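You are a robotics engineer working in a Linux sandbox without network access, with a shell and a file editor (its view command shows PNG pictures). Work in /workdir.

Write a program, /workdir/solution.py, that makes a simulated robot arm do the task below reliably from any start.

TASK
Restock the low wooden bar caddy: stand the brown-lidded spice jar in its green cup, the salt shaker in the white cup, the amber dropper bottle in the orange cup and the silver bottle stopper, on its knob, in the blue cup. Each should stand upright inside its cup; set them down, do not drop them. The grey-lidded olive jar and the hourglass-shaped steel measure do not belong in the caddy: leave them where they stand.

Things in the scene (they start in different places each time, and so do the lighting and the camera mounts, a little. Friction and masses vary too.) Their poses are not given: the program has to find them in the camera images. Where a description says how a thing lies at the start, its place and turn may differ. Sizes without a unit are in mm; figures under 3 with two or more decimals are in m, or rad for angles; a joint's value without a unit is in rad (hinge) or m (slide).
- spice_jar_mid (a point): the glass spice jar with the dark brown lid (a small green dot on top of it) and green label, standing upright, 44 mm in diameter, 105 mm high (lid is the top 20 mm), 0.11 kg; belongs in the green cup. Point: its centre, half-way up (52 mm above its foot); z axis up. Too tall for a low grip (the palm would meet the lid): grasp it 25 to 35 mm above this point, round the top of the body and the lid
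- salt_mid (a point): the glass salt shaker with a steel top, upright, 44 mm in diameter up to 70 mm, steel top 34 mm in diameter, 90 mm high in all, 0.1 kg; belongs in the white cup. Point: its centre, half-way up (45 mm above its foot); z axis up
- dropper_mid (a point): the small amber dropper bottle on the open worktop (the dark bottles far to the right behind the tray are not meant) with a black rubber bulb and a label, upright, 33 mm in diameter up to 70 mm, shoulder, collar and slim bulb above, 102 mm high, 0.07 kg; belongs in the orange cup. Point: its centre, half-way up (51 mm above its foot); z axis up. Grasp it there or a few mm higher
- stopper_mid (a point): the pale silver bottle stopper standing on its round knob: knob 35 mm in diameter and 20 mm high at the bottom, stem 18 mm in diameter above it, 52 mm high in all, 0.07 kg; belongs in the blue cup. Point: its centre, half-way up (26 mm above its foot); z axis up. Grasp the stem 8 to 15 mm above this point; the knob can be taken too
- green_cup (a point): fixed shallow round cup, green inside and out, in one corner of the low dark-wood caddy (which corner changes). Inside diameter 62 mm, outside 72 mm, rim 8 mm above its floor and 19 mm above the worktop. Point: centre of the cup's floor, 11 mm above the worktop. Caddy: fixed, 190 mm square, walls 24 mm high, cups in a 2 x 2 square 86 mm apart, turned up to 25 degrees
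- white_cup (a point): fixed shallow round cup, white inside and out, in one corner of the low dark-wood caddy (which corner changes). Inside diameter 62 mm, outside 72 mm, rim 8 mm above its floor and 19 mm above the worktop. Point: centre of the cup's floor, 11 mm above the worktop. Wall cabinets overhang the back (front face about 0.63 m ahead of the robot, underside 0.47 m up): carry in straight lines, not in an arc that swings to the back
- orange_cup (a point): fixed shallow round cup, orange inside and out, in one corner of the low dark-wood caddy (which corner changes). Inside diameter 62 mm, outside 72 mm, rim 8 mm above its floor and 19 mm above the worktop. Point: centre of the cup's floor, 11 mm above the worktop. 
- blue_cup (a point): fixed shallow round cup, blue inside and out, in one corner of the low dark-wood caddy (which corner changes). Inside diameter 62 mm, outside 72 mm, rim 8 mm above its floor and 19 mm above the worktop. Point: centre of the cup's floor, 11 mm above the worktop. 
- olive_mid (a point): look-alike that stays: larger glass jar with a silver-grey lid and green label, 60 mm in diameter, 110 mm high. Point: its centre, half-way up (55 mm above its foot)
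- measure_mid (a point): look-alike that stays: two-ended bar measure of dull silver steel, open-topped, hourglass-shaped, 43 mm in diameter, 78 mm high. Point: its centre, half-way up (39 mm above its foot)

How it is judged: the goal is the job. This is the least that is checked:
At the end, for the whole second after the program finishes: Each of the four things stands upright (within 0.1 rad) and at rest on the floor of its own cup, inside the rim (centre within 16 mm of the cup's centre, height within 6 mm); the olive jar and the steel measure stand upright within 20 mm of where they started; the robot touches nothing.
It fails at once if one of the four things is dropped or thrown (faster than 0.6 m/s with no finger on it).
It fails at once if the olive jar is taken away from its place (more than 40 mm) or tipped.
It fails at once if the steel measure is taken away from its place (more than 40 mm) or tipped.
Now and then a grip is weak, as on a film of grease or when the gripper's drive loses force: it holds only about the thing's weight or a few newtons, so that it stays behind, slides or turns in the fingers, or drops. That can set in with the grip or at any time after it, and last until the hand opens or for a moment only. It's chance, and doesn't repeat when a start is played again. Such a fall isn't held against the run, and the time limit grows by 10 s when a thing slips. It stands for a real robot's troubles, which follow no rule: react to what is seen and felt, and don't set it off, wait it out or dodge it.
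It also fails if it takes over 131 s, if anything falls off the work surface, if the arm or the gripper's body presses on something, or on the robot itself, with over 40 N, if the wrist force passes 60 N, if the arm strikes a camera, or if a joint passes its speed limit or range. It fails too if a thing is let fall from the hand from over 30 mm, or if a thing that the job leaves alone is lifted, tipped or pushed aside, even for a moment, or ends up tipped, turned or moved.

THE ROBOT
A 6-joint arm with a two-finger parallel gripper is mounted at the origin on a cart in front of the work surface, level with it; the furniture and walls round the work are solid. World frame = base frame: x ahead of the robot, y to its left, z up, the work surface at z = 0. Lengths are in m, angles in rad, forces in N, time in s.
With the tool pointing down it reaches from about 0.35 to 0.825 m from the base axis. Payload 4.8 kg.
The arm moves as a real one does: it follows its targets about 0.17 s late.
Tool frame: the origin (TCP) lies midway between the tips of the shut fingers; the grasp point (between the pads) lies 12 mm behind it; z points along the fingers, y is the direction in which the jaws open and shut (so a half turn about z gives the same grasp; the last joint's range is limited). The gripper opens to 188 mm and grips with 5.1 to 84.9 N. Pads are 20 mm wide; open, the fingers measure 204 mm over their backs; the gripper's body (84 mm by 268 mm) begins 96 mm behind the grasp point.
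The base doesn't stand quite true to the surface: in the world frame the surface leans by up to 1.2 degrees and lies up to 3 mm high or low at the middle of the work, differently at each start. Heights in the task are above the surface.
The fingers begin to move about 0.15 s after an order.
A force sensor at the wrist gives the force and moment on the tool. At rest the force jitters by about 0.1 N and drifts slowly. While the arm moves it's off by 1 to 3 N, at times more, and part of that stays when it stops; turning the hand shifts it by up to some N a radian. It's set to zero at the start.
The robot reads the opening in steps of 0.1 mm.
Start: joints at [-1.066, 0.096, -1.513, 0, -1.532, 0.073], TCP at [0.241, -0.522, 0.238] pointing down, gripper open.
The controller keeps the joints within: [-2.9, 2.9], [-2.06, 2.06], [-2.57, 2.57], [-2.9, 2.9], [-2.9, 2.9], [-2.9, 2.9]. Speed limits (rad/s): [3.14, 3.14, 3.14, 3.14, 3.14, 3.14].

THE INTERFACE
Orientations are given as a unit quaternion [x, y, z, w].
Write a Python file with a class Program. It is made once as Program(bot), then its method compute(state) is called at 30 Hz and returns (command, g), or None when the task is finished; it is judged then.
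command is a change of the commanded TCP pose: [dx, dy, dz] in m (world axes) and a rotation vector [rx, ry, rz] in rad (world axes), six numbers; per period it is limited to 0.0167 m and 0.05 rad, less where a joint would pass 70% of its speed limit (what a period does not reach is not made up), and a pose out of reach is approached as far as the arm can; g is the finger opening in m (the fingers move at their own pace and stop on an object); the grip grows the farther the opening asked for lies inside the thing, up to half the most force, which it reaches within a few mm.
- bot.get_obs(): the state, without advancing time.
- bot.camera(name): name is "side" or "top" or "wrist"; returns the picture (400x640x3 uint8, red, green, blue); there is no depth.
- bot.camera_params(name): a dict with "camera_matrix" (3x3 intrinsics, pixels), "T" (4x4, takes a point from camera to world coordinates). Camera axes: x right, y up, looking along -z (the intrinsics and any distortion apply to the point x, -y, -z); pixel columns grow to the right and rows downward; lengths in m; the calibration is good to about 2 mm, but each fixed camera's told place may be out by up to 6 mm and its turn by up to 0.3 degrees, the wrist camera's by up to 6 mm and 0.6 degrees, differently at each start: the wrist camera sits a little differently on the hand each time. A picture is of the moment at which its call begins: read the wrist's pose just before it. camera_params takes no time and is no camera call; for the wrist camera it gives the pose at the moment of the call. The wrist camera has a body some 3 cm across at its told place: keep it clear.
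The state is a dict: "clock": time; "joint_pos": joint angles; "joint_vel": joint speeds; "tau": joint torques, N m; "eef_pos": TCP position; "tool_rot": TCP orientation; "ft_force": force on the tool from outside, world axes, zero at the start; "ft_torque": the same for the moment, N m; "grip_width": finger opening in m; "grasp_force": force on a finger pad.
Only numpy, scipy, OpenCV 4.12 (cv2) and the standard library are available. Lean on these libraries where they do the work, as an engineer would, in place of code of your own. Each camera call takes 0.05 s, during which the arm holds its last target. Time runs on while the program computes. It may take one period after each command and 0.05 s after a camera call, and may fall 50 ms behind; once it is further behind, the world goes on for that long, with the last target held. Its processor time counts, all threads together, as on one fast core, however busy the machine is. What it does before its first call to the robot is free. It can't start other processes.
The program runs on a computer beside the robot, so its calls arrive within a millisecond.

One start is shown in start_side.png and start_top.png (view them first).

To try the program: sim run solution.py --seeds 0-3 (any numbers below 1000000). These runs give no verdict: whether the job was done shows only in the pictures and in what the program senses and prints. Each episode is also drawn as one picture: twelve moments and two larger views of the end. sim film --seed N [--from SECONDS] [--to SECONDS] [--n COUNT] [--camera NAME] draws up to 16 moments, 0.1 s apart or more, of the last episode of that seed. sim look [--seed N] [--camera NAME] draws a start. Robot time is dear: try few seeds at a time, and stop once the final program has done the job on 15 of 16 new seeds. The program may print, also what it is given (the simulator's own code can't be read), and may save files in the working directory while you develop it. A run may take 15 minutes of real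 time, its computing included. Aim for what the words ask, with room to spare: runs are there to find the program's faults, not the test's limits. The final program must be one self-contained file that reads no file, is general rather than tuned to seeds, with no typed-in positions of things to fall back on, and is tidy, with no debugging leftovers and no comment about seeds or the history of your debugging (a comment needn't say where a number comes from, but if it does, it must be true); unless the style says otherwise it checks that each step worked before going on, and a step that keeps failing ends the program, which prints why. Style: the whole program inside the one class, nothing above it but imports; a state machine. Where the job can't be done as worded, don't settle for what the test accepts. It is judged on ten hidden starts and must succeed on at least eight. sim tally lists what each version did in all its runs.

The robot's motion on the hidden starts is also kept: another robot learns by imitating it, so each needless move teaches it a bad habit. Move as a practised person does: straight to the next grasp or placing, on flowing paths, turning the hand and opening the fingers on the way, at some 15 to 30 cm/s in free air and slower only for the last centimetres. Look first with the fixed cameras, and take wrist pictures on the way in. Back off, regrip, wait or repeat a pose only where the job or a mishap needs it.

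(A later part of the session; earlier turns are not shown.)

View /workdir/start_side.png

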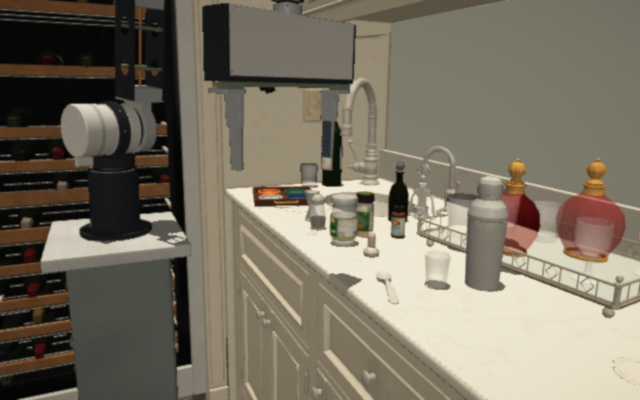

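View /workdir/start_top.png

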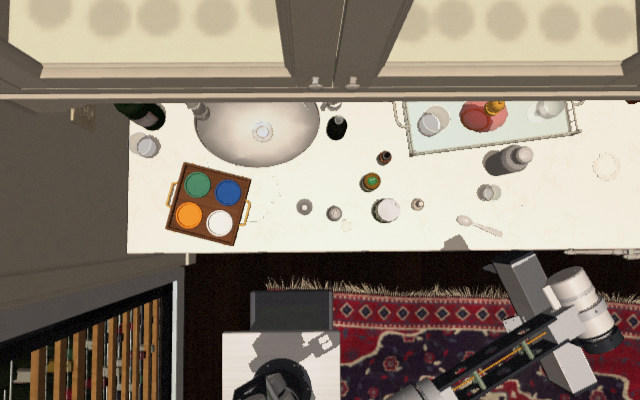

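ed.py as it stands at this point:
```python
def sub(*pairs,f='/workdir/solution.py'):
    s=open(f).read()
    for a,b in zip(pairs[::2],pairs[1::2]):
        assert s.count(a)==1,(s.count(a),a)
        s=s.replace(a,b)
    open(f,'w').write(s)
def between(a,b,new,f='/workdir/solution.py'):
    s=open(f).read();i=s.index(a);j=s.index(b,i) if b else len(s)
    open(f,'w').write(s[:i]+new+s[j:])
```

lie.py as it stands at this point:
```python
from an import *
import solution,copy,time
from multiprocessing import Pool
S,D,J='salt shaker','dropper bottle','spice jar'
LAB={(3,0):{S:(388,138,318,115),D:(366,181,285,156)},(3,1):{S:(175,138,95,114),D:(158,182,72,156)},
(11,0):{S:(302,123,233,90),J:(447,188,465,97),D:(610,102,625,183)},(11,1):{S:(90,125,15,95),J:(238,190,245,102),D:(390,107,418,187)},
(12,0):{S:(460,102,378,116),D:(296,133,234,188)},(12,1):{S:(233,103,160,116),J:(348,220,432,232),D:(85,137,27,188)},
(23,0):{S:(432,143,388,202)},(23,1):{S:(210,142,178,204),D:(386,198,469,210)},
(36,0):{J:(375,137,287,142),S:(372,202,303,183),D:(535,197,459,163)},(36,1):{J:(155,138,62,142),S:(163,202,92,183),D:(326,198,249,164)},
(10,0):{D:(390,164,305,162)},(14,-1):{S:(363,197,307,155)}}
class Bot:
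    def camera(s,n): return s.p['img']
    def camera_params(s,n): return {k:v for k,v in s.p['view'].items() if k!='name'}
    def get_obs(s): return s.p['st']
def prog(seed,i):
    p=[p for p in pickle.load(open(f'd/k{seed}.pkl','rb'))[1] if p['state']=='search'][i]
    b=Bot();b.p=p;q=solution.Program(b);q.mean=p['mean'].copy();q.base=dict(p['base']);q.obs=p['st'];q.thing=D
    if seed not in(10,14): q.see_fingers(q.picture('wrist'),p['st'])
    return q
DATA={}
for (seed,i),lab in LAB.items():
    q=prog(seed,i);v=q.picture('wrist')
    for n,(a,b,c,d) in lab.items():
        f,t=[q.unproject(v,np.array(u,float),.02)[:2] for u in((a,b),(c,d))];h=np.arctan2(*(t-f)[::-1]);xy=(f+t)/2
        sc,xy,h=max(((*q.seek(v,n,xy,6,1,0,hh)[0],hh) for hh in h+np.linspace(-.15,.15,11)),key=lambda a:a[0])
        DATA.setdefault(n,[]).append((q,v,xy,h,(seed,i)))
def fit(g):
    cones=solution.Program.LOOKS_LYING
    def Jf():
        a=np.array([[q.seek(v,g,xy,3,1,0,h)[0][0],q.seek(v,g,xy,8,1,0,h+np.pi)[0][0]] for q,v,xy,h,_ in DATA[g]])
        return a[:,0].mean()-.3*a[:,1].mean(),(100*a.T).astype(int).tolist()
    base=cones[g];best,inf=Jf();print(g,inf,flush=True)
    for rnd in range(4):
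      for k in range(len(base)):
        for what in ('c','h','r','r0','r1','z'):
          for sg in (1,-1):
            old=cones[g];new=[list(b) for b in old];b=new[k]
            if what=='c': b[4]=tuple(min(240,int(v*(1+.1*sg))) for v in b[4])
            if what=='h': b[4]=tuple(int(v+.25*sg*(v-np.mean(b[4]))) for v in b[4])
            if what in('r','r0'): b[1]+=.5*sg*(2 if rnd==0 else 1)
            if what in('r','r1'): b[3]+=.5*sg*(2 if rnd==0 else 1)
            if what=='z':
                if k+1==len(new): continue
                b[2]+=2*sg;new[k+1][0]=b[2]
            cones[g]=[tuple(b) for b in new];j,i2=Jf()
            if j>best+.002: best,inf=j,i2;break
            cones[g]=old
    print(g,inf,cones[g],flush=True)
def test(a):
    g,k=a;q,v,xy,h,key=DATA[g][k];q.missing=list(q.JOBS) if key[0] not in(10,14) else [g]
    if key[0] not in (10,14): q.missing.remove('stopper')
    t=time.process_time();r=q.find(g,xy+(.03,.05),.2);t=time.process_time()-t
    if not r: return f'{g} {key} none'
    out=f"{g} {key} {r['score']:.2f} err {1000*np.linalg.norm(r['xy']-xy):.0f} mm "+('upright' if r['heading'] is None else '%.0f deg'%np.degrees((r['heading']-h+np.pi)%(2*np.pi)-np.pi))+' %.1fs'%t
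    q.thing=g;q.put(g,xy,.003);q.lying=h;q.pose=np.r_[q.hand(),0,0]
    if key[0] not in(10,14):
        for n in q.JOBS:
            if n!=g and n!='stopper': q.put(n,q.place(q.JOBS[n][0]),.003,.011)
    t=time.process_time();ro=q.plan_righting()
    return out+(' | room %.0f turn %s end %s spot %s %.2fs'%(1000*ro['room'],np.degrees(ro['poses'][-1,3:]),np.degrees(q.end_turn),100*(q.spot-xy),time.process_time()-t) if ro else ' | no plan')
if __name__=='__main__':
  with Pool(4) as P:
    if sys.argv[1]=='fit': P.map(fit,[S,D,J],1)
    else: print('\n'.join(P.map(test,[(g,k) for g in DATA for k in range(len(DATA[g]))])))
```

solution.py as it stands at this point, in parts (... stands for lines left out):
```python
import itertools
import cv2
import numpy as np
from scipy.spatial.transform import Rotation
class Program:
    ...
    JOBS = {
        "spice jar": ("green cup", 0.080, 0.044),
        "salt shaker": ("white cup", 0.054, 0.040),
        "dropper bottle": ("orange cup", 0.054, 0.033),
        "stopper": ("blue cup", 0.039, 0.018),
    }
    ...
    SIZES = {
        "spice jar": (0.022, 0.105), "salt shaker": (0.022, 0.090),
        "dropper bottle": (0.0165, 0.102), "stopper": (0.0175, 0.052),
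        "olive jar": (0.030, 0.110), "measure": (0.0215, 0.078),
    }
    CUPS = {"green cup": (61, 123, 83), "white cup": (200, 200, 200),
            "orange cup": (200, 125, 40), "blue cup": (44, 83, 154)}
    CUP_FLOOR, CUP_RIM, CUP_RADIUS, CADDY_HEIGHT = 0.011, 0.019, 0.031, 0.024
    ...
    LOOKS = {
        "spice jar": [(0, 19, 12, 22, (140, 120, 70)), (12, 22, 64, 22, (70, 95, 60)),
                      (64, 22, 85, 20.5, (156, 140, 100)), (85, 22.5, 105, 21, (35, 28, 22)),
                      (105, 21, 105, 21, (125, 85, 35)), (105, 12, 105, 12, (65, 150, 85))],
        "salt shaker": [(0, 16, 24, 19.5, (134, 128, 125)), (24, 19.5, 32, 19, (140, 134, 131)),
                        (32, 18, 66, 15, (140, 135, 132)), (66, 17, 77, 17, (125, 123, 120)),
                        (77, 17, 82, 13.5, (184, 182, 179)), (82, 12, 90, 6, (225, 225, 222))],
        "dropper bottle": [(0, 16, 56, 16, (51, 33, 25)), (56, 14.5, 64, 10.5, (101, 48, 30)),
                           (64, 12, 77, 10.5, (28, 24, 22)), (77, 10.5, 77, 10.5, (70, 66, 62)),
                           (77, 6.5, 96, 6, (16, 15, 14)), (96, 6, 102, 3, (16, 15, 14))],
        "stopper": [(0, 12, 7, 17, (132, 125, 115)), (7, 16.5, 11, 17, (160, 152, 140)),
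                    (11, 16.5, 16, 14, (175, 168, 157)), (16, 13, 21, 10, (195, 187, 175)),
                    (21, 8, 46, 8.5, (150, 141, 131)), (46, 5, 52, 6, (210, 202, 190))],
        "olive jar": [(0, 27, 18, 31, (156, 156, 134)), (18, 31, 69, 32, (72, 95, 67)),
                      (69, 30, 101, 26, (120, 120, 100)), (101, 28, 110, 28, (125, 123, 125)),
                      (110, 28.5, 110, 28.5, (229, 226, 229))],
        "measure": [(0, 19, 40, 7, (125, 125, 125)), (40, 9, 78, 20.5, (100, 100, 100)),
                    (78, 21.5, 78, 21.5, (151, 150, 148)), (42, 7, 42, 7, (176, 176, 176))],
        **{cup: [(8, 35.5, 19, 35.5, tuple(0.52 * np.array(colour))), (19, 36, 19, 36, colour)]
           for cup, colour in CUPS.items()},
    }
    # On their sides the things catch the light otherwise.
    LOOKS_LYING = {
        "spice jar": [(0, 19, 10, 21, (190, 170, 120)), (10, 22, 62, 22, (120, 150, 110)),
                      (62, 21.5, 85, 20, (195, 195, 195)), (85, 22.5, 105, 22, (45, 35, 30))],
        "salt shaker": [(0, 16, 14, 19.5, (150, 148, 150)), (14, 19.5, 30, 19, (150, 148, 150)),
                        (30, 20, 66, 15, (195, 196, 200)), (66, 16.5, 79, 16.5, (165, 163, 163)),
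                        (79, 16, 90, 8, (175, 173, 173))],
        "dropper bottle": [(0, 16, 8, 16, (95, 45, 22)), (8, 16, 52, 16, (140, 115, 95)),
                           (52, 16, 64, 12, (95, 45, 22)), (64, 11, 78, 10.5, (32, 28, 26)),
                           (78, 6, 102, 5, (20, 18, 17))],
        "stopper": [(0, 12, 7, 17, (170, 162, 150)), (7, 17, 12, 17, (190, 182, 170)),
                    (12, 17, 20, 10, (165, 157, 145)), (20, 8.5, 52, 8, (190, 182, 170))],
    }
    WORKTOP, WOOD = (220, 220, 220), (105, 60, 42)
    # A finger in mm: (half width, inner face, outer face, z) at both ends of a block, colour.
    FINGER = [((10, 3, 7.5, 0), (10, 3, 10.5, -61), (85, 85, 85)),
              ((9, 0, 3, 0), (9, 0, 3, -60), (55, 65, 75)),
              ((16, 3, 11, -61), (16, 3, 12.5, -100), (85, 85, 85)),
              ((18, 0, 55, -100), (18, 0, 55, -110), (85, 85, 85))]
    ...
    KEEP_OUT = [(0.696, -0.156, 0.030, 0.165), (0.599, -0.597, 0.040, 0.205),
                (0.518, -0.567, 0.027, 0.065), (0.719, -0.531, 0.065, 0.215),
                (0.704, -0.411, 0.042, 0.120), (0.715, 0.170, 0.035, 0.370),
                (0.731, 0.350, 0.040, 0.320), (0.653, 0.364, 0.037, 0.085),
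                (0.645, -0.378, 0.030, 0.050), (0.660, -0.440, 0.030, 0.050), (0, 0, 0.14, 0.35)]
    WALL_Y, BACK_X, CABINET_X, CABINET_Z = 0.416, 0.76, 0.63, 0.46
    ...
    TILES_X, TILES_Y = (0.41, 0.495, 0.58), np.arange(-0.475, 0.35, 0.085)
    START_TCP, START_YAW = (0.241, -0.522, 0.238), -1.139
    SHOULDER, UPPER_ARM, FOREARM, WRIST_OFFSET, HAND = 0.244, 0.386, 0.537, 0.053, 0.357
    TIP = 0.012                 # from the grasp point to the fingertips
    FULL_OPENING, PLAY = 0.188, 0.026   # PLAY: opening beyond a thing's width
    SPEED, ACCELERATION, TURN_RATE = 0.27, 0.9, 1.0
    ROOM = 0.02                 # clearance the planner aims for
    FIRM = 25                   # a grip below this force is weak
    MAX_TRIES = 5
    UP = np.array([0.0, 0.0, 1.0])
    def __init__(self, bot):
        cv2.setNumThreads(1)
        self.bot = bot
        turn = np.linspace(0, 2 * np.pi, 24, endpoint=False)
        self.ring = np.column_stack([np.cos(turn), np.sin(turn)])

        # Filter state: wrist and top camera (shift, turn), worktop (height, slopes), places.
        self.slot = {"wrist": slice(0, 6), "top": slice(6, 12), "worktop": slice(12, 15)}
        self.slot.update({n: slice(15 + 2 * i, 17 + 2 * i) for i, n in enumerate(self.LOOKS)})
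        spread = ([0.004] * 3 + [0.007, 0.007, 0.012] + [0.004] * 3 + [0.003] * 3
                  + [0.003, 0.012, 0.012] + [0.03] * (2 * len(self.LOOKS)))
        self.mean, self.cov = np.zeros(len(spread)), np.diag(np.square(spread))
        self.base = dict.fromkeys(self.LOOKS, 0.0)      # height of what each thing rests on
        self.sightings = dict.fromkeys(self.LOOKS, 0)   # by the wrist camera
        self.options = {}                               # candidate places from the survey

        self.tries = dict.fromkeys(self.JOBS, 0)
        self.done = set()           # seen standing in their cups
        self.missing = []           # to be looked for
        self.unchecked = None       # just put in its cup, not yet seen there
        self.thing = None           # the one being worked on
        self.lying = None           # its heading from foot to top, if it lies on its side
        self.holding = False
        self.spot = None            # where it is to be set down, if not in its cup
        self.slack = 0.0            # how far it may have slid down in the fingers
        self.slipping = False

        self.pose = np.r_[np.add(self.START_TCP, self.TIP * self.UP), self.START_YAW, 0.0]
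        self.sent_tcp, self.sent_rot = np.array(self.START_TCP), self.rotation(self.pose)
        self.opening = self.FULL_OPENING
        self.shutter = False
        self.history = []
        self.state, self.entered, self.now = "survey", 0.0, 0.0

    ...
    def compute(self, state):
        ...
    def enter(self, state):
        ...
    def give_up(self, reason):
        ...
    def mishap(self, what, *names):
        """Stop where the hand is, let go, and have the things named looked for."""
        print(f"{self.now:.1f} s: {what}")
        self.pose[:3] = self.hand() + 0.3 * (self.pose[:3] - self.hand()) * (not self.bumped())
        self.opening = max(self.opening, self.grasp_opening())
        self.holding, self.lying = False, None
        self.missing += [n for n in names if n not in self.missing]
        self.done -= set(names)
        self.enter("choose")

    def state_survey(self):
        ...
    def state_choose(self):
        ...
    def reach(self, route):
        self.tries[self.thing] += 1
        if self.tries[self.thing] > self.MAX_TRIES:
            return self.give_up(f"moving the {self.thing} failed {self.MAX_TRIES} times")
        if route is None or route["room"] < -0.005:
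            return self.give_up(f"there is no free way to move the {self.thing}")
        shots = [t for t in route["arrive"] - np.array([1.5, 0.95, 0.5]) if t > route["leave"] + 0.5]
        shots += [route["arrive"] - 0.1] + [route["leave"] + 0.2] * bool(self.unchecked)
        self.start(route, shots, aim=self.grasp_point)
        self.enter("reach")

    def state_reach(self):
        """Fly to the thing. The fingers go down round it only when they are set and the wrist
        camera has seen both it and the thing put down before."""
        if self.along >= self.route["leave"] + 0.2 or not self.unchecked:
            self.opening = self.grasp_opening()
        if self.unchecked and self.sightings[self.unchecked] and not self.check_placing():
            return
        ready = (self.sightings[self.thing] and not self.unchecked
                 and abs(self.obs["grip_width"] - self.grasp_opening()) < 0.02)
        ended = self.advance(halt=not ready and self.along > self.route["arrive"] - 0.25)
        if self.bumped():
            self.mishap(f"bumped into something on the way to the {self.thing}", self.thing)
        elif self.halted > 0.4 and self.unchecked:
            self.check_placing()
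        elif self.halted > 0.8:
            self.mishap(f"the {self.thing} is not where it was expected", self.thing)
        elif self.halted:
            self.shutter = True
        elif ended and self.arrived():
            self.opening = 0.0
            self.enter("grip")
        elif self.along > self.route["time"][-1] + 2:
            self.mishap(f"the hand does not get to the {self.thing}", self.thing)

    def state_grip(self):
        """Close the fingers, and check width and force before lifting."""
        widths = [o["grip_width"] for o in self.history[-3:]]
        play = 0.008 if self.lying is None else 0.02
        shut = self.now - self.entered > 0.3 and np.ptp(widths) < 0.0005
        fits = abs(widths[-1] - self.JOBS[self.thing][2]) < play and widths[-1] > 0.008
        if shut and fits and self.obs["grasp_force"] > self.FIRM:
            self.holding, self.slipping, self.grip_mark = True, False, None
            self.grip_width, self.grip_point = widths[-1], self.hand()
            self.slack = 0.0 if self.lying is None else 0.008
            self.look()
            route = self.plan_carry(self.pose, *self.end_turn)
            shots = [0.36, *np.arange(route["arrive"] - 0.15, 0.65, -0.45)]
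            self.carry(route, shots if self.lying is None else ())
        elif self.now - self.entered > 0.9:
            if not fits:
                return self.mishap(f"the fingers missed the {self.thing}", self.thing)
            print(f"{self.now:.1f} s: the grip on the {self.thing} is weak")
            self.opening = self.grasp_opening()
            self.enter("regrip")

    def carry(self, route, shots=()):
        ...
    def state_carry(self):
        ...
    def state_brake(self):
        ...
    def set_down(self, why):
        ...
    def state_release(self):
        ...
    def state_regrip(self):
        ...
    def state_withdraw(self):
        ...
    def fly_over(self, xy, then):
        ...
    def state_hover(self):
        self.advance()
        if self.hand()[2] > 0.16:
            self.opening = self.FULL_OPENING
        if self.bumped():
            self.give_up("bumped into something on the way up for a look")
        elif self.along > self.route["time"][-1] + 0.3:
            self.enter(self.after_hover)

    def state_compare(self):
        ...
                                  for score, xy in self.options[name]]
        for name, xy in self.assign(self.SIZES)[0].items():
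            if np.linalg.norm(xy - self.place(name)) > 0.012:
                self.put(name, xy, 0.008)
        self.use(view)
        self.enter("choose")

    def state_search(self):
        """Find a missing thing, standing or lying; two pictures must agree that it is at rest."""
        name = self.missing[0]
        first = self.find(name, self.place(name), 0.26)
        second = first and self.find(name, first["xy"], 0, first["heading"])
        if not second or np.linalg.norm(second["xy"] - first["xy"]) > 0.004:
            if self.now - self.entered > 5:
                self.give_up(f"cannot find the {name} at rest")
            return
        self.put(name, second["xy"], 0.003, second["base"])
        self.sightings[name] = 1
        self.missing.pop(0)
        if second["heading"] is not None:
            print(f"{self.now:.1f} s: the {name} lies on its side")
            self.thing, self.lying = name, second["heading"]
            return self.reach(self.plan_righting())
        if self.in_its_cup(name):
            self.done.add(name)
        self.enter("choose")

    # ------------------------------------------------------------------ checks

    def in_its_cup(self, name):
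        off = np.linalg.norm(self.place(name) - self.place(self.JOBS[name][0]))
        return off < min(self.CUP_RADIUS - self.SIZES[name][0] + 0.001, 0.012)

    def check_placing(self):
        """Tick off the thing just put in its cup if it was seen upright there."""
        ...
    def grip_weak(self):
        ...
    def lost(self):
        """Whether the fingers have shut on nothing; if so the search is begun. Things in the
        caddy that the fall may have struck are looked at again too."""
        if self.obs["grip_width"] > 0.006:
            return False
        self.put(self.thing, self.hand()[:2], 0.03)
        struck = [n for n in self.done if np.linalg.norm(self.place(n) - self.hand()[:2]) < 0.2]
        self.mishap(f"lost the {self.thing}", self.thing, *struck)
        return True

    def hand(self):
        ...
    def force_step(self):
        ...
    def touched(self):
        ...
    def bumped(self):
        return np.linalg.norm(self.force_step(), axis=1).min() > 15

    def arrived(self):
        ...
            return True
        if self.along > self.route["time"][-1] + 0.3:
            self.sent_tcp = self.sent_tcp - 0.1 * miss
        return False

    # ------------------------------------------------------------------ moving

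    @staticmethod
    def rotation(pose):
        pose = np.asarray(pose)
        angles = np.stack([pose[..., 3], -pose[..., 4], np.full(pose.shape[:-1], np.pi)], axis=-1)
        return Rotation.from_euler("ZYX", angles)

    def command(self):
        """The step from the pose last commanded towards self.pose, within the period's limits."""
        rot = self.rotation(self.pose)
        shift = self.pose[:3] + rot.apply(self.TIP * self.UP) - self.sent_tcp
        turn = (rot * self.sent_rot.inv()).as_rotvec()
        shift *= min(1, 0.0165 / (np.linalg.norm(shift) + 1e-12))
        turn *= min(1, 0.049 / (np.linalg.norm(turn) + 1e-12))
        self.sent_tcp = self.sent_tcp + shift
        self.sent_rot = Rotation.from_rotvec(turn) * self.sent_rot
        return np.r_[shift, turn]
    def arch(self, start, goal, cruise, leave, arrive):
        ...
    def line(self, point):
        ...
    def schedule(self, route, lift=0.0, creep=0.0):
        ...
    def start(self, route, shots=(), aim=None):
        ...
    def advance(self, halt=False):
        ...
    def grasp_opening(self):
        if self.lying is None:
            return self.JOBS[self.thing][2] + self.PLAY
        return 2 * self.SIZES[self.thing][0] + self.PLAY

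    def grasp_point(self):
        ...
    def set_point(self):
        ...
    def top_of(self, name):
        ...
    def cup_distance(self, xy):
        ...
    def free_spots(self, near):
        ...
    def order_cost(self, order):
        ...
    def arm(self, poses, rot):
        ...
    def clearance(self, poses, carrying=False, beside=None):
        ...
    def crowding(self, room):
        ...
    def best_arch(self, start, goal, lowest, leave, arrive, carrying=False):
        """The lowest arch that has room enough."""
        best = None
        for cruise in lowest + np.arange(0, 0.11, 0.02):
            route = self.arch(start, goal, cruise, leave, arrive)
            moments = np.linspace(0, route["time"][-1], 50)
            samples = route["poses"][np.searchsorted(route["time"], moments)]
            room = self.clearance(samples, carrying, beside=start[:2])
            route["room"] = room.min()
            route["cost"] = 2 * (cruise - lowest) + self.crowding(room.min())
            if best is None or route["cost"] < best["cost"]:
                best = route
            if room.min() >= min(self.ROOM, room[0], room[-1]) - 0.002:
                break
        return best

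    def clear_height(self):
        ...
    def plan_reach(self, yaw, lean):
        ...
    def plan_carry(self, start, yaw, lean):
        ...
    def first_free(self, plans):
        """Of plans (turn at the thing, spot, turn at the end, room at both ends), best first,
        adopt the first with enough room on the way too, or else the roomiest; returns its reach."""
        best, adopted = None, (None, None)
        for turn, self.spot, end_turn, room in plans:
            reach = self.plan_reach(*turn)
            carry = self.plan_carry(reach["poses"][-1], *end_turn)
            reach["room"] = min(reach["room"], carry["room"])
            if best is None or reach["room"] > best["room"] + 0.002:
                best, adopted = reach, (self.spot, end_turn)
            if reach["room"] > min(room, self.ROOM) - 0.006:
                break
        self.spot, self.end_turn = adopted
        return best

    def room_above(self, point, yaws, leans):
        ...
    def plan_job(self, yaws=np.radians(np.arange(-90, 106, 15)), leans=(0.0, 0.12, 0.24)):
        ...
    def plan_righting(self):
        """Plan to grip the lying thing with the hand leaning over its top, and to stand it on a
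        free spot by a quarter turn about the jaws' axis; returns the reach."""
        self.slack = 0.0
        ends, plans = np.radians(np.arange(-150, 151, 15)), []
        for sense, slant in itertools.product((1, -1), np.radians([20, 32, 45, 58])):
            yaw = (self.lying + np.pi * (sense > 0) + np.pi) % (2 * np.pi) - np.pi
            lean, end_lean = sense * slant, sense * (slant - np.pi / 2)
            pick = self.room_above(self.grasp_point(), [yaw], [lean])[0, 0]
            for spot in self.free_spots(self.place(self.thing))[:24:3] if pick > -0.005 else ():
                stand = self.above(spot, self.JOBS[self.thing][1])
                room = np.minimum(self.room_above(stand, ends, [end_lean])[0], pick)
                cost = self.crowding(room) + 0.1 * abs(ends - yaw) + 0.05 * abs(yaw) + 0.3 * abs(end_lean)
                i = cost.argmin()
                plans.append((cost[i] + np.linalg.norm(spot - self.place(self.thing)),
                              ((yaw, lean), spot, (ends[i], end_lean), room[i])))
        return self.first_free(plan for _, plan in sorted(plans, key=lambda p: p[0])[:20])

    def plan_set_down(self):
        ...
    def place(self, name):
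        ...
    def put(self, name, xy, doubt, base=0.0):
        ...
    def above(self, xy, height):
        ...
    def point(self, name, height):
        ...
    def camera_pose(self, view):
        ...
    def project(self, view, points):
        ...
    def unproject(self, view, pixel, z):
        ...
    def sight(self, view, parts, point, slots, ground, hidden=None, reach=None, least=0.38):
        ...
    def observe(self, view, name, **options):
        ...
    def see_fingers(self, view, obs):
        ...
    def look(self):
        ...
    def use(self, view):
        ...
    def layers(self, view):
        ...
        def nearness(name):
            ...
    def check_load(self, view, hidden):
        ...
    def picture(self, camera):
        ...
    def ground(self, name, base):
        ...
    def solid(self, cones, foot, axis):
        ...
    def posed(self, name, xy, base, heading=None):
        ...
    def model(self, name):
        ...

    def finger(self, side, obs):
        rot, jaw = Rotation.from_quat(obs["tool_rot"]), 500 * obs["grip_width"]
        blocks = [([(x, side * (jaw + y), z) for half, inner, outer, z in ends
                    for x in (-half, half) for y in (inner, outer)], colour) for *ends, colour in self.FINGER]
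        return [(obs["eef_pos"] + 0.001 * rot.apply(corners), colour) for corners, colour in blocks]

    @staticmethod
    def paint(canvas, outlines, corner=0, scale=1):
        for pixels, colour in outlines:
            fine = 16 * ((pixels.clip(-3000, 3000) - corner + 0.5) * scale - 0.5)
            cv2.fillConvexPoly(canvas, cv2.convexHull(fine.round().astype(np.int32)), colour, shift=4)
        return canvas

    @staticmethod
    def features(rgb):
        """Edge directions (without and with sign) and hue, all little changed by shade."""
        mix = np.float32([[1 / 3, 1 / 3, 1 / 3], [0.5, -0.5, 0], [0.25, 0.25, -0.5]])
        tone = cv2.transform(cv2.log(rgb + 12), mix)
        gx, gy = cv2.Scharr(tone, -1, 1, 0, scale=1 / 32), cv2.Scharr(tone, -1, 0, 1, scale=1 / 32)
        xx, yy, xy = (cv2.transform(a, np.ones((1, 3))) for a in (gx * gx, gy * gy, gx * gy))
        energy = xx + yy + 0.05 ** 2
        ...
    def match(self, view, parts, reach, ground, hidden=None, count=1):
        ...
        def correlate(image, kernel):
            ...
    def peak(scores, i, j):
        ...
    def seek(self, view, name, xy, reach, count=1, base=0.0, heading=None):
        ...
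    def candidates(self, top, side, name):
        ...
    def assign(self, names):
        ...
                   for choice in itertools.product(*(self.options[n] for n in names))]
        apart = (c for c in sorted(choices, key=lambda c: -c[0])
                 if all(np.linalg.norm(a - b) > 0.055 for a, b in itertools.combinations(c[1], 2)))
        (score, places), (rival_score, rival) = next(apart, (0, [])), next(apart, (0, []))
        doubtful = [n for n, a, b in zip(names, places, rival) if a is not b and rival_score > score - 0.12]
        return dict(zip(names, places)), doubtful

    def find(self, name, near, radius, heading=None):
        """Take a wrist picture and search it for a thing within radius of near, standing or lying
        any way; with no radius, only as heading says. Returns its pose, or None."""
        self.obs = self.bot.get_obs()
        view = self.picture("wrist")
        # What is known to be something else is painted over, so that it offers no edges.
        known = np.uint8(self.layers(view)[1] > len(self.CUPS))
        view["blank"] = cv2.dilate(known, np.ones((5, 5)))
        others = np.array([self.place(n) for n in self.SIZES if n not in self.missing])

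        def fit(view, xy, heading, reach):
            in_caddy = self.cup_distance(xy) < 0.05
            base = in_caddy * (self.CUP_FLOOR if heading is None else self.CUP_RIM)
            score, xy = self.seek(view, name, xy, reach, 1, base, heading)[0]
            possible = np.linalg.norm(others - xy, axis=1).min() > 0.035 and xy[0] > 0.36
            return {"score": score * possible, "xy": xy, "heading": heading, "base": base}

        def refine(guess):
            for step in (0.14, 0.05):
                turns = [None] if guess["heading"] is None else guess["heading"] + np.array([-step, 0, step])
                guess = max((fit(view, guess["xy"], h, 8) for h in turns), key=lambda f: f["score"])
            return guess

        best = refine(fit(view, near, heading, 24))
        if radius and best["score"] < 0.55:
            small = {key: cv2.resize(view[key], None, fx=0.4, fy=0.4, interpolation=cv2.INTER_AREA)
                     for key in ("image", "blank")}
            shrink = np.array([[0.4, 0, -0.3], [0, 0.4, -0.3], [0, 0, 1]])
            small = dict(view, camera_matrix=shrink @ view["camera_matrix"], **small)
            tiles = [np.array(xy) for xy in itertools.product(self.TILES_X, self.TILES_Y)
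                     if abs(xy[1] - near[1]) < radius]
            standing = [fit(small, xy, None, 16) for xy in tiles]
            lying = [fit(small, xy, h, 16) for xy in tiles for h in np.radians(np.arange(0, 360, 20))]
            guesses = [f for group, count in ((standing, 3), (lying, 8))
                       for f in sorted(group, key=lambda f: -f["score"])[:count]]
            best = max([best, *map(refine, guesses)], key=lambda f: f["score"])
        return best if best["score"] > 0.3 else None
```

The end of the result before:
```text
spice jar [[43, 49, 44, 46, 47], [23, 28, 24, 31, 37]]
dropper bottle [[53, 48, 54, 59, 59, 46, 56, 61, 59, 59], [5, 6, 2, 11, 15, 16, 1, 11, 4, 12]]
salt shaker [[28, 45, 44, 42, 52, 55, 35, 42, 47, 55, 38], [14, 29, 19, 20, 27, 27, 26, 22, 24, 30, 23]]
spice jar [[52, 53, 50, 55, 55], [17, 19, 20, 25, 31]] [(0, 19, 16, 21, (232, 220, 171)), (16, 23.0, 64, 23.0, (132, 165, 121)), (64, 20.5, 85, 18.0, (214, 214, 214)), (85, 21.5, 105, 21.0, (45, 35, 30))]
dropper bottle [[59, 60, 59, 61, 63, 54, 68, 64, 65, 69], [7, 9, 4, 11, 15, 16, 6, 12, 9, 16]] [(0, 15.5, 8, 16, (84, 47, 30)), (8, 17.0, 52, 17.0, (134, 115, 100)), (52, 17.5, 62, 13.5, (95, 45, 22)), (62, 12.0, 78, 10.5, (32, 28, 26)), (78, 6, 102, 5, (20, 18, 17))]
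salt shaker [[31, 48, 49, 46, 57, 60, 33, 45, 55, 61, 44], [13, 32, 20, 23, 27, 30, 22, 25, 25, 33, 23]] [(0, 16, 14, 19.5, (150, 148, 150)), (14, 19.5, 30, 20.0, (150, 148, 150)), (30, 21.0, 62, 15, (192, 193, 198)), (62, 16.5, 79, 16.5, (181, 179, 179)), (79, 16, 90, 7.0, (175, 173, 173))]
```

```bash
cd /workdir; python3 - <<'E'
from ed import *
between('        "spice jar": [(0, 19, 10, 21, (190','        "stopper": [(0, 12, 7, 17, (170','''        "spice jar": [(0, 19, 16, 21, (225, 210, 165)), (16, 23, 64, 23, (132, 165, 121)),
                      (64, 20.5, 85, 18.5, (214, 214, 214)), (85, 21.5, 105, 21, (45, 35, 30))],
        "salt shaker": [(0, 16, 14, 19.5, (150, 148, 150)), (14, 19.5, 30, 20, (150, 148, 150)),
                        (30, 21, 62, 15, (192, 193, 198)), (62, 16.5, 79, 16.5, (181, 179, 179)),
                        (79, 16, 90, 7, (175, 173, 173))],
        "dropper bottle": [(0, 15.5, 8, 16, (84, 47, 30)), (8, 17, 52, 17, (134, 115, 100)),
                           (52, 17, 62, 13.5, (95, 45, 22)), (62, 12, 78, 10.5, (32, 28, 26)),
                           (78, 6, 102, 5, (20, 18, 17))],
''')
E
python3 lie.py test
```

```text
salt shaker (3, 0) 0.40 err 124 mm -161 deg 1.2s | room 5 turn [-111.3   45. ] end [-120.  -45.] spot [0.1 1.4] 0.07s
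salt shaker (3, 1) 0.49 err 1 mm 3 deg 1.3s | room 16 turn [-110.7   45. ] end [-105.  -45.] spot [-3.8  2.1] 0.06s
salt shaker (11, 0) 0.50 err 0 mm 0 deg 1.0s | no plan
salt shaker (11, 1) 0.45 err 37 mm 86 deg 1.1s | no plan
salt shaker (12, 0) 0.56 err 0 mm -0 deg 1.1s | room 17 turn [-77.  45.] end [-105.  -45.] spot [-1.9 13. ] 0.09s
salt shaker (12, 1) 0.60 err 0 mm -0 deg 1.1s | room 17 turn [-76.8  45. ] end [-105.  -45.] spot [-1.8 13.2] 0.09s
salt shaker (23, 0) 0.35 err 148 mm -136 deg 1.2s | room -8 turn [-35.6  20. ] end [-105.  -70.] spot [  1.  -19.3] 0.06s
salt shaker (23, 1) 0.46 err 0 mm 1 deg 1.0s | no plan
salt shaker (36, 0) 0.56 err 0 mm 1 deg 1.2s | room 23 turn [ 70.9 -45. ] end [75. 45.] spot [-0.4 -0.6] 0.05s
salt shaker (36, 1) 0.62 err 0 mm 0 deg 1.1s | room 24 turn [ 70.6 -45. ] end [75. 45.] spot [-0.  -0.1] 0.05s
salt shaker (14, -1) 0.45 err 0 mm -1 deg 1.2s | room 5 turn [-127.4   45. ] end [-150.  -45.] spot [ 1.4 -5.2] 0.04s
dropper bottle (3, 0) 0.60 err 0 mm 0 deg 1.2s | room 33 turn [-109.2   32. ] end [-105.  -58.] spot [-3.2  2.4] 0.04s
dropper bottle (3, 1) 0.61 err 0 mm 1 deg 1.3s | room 33 turn [-109.7   32. ] end [-105.  -58.] spot [-3.1  2.7] 0.04s
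dropper bottle (11, 0) 0.56 err 0 mm -0 deg 1.2s | no plan
dropper bottle (11, 1) 0.61 err 0 mm 1 deg 1.3s | no plan
dropper bottle (12, 0) 0.63 err 0 mm 0 deg 1.0s | room 28 turn [-49.3  32. ] end [-90. -58.] spot [ 0.1 -0.5] 0.05s
dropper bottle (12, 1) 0.53 err 0 mm -1 deg 1.1s | room 27 turn [-49.5  32. ] end [-90. -58.] spot [ 0.4 -0.7] 0.05s
dropper bottle (23, 1) 0.68 err 0 mm -2 deg 1.0s | room 13 turn [-98.5 -32. ] end [-75.  58.] spot [ 8.9 -3.6] 0.04s
dropper bottle (36, 0) 0.65 err 0 mm -0 deg 1.0s | room 13 turn [ 65.2 -32. ] end [15. 58.] spot [-1.7 -1.1] 0.05s
dropper bottle (36, 1) 0.65 err 0 mm -0 deg 1.0s | room 13 turn [ 65.6 -32. ] end [15. 58.] spot [-1.5 -1.2] 0.05s
dropper bottle (10, 0) 0.68 err 0 mm -1 deg 1.2s | room 18 turn [ 89.8 -45. ] end [-60.  45.] spot [ 4.1 -3.6] 0.04s
spice jar (11, 0) 0.53 err 2 mm 1 deg 1.4s | no plan
spice jar (11, 1) 0.56 err 0 mm -0 deg 1.4s | no plan
spice jar (12, 1) 0.52 err 0 mm -2 deg 1.4s | room 24 turn [-98.4 -45. ] end [-90.  45.] spot [-0.1 -0.8] 0.05s
spice jar (36, 0) 0.55 err 0 mm 2 deg 1.3s | room 5 turn [-86.8  45. ] end [-90. -45.] spot [-6.6  3.1] 0.08s
spice jar (36, 1) 0.55 err 2 mm 1 deg 1.4s | room 5 turn [-85.9  45. ] end [-90. -45.] spot [-6.4  2.8] 0.09s
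```

```bash
cd /workdir; python3 - <<'E'
from ed import *
between('    def state_search','        self.missing.pop(0)','''    def state_search(self):
        """Find a missing thing, standing or lying. Two pictures must agree on it: from the same
        place if it shows clearly, else from two places, since the hand's shadow moves along."""
        name, near = self.missing[0], self.place(self.missing[0])
        found = self.find(name, near)
        if found["score"] > 0.5:
            self.glimpses.append(self.find(name, found["xy"], found))
        if not any(self.agree(found, other) for other in self.glimpses):
            self.glimpses.append(found)
            if len(self.glimpses) > 7:
                return self.give_up(f"cannot find the {name} at rest")
            aside = 0.12 if self.pose[1] < near[1] - 0.05 else -0.12
            return self.fly_over(near + (0, aside), "search")
        self.glimpses = []
        self.put(name, found["xy"], 0.003, found["base"])
        self.sightings[name] = 1
''')
between('        if second["heading"] is not None','    # ------------------------------------------------------------------ checks','''        if found["heading"] is not None:
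            print(f"{self.now:.1f} s: the {name} lies on its side")
            self.thing, self.lying = name, found["heading"]
            return self.reach(self.plan_righting())
        if self.in_its_cup(name):
            self.done.add(name)
        else:
            self.thing = name
        self.enter("choose")

''')
sub('''    def in_its_cup(''','''    @staticmethod
    def agree(a, b):
        """Whether two finds are good enough and show the same pose."""
        if min(a["score"], b["score"]) < 0.28 or np.linalg.norm(a["xy"] - b["xy"]) > 0.006:
            return False
        if None in (a["heading"], b["heading"]):
            return a["heading"] is b["heading"]
        return np.cos(a["heading"] - b["heading"]) > np.cos(0.2)

    def in_its_cup(''',
'''        self.unchecked = None       #''','''        self.glimpses = []          # unconfirmed finds of the first of them
        self.unchecked = None       #''',
'''        self.pose[:3] = self.hand() + 0.3 * (self.pose[:3] - self.hand()) * (not self.bumped())
''','''        if self.bumped():
            self.pose[:3] = self.hand()
        self.pose[2] = max(self.pose[2], self.hand()[2])
''',"Stop where the hand is, let go,","Stop, let go,",
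'''        return np.linalg.norm(self.force_step(), axis=1).min() > 15''','''        """A sudden large force; not counted while the force of an earlier one may be fading."""
        return self.now - self.entered > 0.6 and np.linalg.norm(self.force_step(), axis=1).min() > 15''',
'''        shots = [t for t in route["arrive"] - np.array([1.5, 0.95, 0.5]) if t > route["leave"] + 0.5]
''','''        earliest = route["leave"] + (0.5 if self.unchecked else 0.1)
        shots = [t for t in route["arrive"] - np.array([1.5, 0.95, 0.5]) if t > earliest]
''',
'''abs(self.obs["grip_width"] - self.grasp_opening()) < 0.02)''','''-0.006 < self.obs["grip_width"] - self.grasp_opening() < 0.03)''',
'''        elif self.now - self.entered > 0.9:
            if not fits:
                return self.mishap(f"the fingers missed the {self.thing}", self.thing)
            print(f"{self.now:.1f} s: the grip on the {self.thing} is weak")
            self.opening = self.grasp_opening()
            self.enter("regrip")
''','''        elif shut and fits:
            print(f"{self.now:.1f} s: the grip on the {self.thing} is weak")
            self.opening = self.grasp_opening()
            self.enter("regrip")
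        elif self.now - self.entered > 1:
            self.mishap(f"the fingers missed the {self.thing}", self.thing)
''',
'''        """Whether the fingers have shut on nothing; if so the search is begun. Things in the
        caddy that the fall may have struck are looked at again too."""
        if self.obs["grip_width"] > 0.006:
            return False
''','''        """Whether the fingers have shut on nothing. A thing that stayed behind is gone for again;
        one that fell is searched for, and so are those in the caddy that it may have struck."""
        if self.obs["grip_width"] > 0.006:
            return False
        if self.lying is None and np.linalg.norm((self.hand() - self.grip_point)[:2]) < 0.01:
            self.put(self.thing, self.grip_point[:2], 0.005, self.base[self.thing])
            self.mishap(f"the {self.thing} stayed behind")
            return True
''',
"return 2 * self.SIZES[self.thing][0] + self.PLAY","return 2 * self.SIZES[self.thing][0] + 0.7 * self.PLAY",
"np.radians([20, 32, 45, 58])","np.radians([15, 25, 35, 45, 55, 65])",
'''    def find(self, name, near, radius, heading=None):
        """Take a wrist picture and search it for a thing within radius of near, standing or lying
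        any way; with no radius, only as heading says. Returns its pose, or None."""''',
'''    def find(self, name, near, like=None):
        """Take a wrist picture and search it round near for a thing, standing or lying any way,
        or only for the pose of an earlier find. Returns the best fit with its score."""''',
"# What is known to be something else is painted over, so that it offers no edges.","# The edges of the hand and of the other things are left out.",
'''            return {"score": score * possible,''','''            score -= 0.6 * max(np.linalg.norm(xy - near) - 0.08, 0)
            return {"score": score * possible,''',
'''        best = refine(fit(view, near, heading, 24))
        if radius and best''','''        best = refine(fit(view, near, like and like["heading"], 24))
        if not like and best''',"< radius]","< 0.22]",'''        return best if best["score"] > 0.3 else None''','''        return best''')
E
sed -i 's/r=q.find(g,xy+(.03,.05),.2)/r=q.find(g,xy+(.02,.05))/' lie.py
for e in 0.05 0.025; do sed -i "s/yy + 0.0[0-9]* \*\* 2/yy + $e ** 2/" solution.py; python3 lie.py test | cut -c1-120; done; sed -i "s/yy + 0.0[0-9]* \*\* 2/yy + 0.05 ** 2/" solution.py
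```

```text
salt shaker (3, 0) 0.38 err 139 mm 114 deg 1.4s | room 10 turn [-111.3   25. ] end [-150.  -65.] spot [0.1 1.4] 0.08s
salt shaker (3, 1) 0.49 err 1 mm 3 deg 1.2s | room 16 turn [-110.7   45. ] end [-105.  -45.] spot [-3.8  2.1] 0.08s
salt shaker (11, 0) 0.50 err 0 mm 0 deg 1.4s | room -24 turn [ 64.8 -15. ] end [75. 75.] spot [ 1.4 -0.1] 0.06s
salt shaker (11, 1) 0.45 err 37 mm 86 deg 1.5s | room -24 turn [ 65.5 -15. ] end [75. 75.] spot [1.5 0.5] 0.05s
salt shaker (12, 0) 0.56 err 0 mm -0 deg 1.4s | room 19 turn [-77.  35.] end [-120.  -55.] spot [2.1 9. ] 0.18s
salt shaker (12, 1) 0.60 err 0 mm -0 deg 1.4s | room 17 turn [-76.8  45. ] end [-105.  -45.] spot [-1.8 13.2] 0.18s
salt shaker (23, 0) 0.28 err 36 mm -79 deg 1.3s | room -26 turn [144.4 -15. ] end [120.  75.] spot [ 1.  12.7] 0.06s
salt shaker (23, 1) 0.46 err 0 mm 1 deg 1.2s | no plan
salt shaker (36, 0) 0.56 err 0 mm 1 deg 1.2s | room 23 turn [ 70.9 -45. ] end [75. 45.] spot [-0.4 -0.6] 0.09s
salt shaker (36, 1) 0.62 err 0 mm 0 deg 1.2s | room 24 turn [ 70.6 -45. ] end [75. 45.] spot [-0.  -0.1] 0.08s
salt shaker (14, -1) 0.45 err 0 mm -1 deg 1.2s | room 9 turn [-127.4   25. ] end [-150.  -65.] spot [ -2.6 -13.2] 0.07s
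dropper bottle (3, 0) 0.60 err 0 mm 0 deg 1.2s | room 33 turn [-109.2   35. ] end [-105.  -55.] spot [-3.2  2.4] 0.05s
dropper bottle (3, 1) 0.61 err 0 mm 1 deg 1.3s | room 33 turn [-109.7   35. ] end [-105.  -55.] spot [-3.1  2.7] 0.05s
dropper bottle (11, 0) 0.56 err 0 mm -0 deg 1.3s | no plan
dropper bottle (11, 1) 0.61 err 0 mm 1 deg 1.2s | no plan
dropper bottle (12, 0) 0.63 err 0 mm 0 deg 1.4s | room 24 turn [-49.3  35. ] end [-90. -55.] spot [ 0.1 -0.5] 0.06s
dropper bottle (12, 1) 0.53 err 0 mm -1 deg 1.3s | room 24 turn [-49.5  35. ] end [-90. -55.] spot [ 0.4 -0.7] 0.06s
dropper bottle (23, 1) 0.68 err 0 mm -2 deg 0.9s | room 13 turn [-98.5 -35. ] end [-90.  55.] spot [ 8.9 -3.6] 0.06s
dropper bottle (36, 0) 0.65 err 0 mm -0 deg 1.2s | room 14 turn [ 65.2 -35. ] end [15. 55.] spot [-1.7 -1.1] 0.06s
dropper bottle (36, 1) 0.65 err 0 mm -0 deg 1.2s | room 14 turn [ 65.6 -35. ] end [15. 55.] spot [-1.5 -1.2] 0.06s
dropper bottle (10, 0) 0.68 err 0 mm -1 deg 1.2s | room 18 turn [ 89.8 -45. ] end [-60.  45.] spot [ 4.1 -3.6] 0.05s
spice jar (11, 0) 0.53 err 2 mm 1 deg 1.3s | no plan
spice jar (11, 1) 0.56 err 0 mm -0 deg 1.3s | no plan
spice jar (12, 1) 0.52 err 0 mm -2 deg 1.4s | room 11 turn [-98.4 -55. ] end [-105.   35.] spot [-0.1 -0.8] 0.07s
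spice jar (36, 0) 0.55 err 0 mm 2 deg 1.3s | room 5 turn [-86.8  45. ] end [-90. -45.] spot [-6.6  3.1] 0.10s
spice jar (36, 1) 0.55 err 2 mm 1 deg 1.3s | room 5 turn [-85.9  45. ] end [-90. -45.] spot [-6.4  2.8] 0.10s
salt shaker (3, 0) 0.36 err 122 mm 111 deg 1.4s | room 12 turn [-111.   45.] end [-105.  -45.] spot [-4.2  1.5] 0.08s
salt shaker (3, 1) 0.47 err 0 mm 0 deg 1.2s | room 12 turn [-112.2   45. ] end [-105.  -45.] spot [-3.8 -2.1] 0.13s
salt shaker (11, 0) 0.49 err 0 mm 0 deg 1.4s | room -24 turn [ 64.8 -15. ] end [75. 75.] spot [ 1.4 -0.1] 0.05s
salt shaker (11, 1) 0.42 err 37 mm 86 deg 1.4s | room -24 turn [ 65.5 -15. ] end [75. 75.] spot [1.5 0.4] 0.05s
salt shaker (12, 0) 0.52 err 0 mm -0 deg 1.4s | room 19 turn [-77.  35.] end [-120.  -55.] spot [2.1 8.9] 0.17s
salt shaker (12, 1) 0.57 err 0 mm -0 deg 1.3s | room 17 turn [-76.8  45. ] end [-105.  -45.] spot [-1.8 13.2] 0.17s
salt shaker (23, 0) 0.34 err 148 mm -136 deg 1.3s | room -26 turn [144.4 -15. ] end [120.  75.] spot [ 1.  12.6] 0.06s
salt shaker (23, 1) 0.44 err 0 mm 1 deg 1.2s | no plan
salt shaker (36, 0) 0.53 err 0 mm 1 deg 1.1s | room 22 turn [ 70.9 -45. ] end [75. 45.] spot [-0.4 -0.6] 0.09s
salt shaker (36, 1) 0.60 err 0 mm 0 deg 1.2s | room 24 turn [ 70.6 -45. ] end [75. 45.] spot [-0.  -0.1] 0.08s
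salt shaker (14, -1) 0.44 err 0 mm -1 deg 1.2s | room 9 turn [-127.4   25. ] end [-150.  -65.] spot [ -2.6 -13.2] 0.07s
dropper bottle (3, 0) 0.59 err 0 mm -0 deg 1.1s | room 33 turn [-108.9   35. ] end [-105.  -55.] spot [-3.3  2.5] 0.04s
dropper bottle (3, 1) 0.59 err 0 mm 0 deg 1.2s | room 33 turn [-109.5   35. ] end [-105.  -55.] spot [-3.1  2.6] 0.05s
dropper bottle (11, 0) 0.53 err 0 mm -0 deg 1.2s | no plan
dropper bottle (11, 1) 0.57 err 0 mm 1 deg 1.1s | no plan
dropper bottle (12, 0) 0.60 err 0 mm 0 deg 1.3s | room 24 turn [-49.3  35. ] end [-90. -55.] spot [ 0.1 -0.5] 0.06s
dropper bottle (12, 1) 0.50 err 0 mm -1 deg 1.2s | room 24 turn [-49.5  35. ] end [-90. -55.] spot [ 0.4 -0.7] 0.06s
dropper bottle (23, 1) 0.64 err 0 mm -2 deg 0.9s | room 13 turn [-98.5 -35. ] end [-90.  55.] spot [ 8.9 -3.6] 0.05s
dropper bottle (36, 0) 0.63 err 0 mm -2 deg 1.2s | room 14 turn [ 66.9 -35. ] end [15. 55.] spot [-1.7 -1.2] 0.06s
dropper bottle (36, 1) 0.62 err 0 mm -0 deg 1.1s | room 14 turn [ 65.6 -35. ] end [15. 55.] spot [-1.5 -1.2] 0.06s
dropper bottle (10, 0) 0.65 err 0 mm -1 deg 1.1s | room 18 turn [ 89.8 -45. ] end [-60.  45.] spot [ 4.1 -3.6] 0.05s
spice jar (11, 0) 0.50 err 2 mm 1 deg 1.2s | no plan
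spice jar (11, 1) 0.52 err 0 mm -0 deg 1.2s | no plan
spice jar (12, 1) 0.48 err 0 mm -2 deg 1.2s | room 11 turn [-98.4 -55. ] end [-105.   35.] spot [-0.1 -0.8] 0.07s
spice jar (36, 0) 0.51 err 0 mm 2 deg 1.2s | room 5 turn [-86.8  45. ] end [-90. -45.] spot [-6.6  3.1] 0.09s
spice jar (36, 1) 0.53 err 2 mm 1 deg 1.3s | room 5 turn [-85.9  45. ] end [-90. -45.] spot [-6.3  2.8] 0.10s
```

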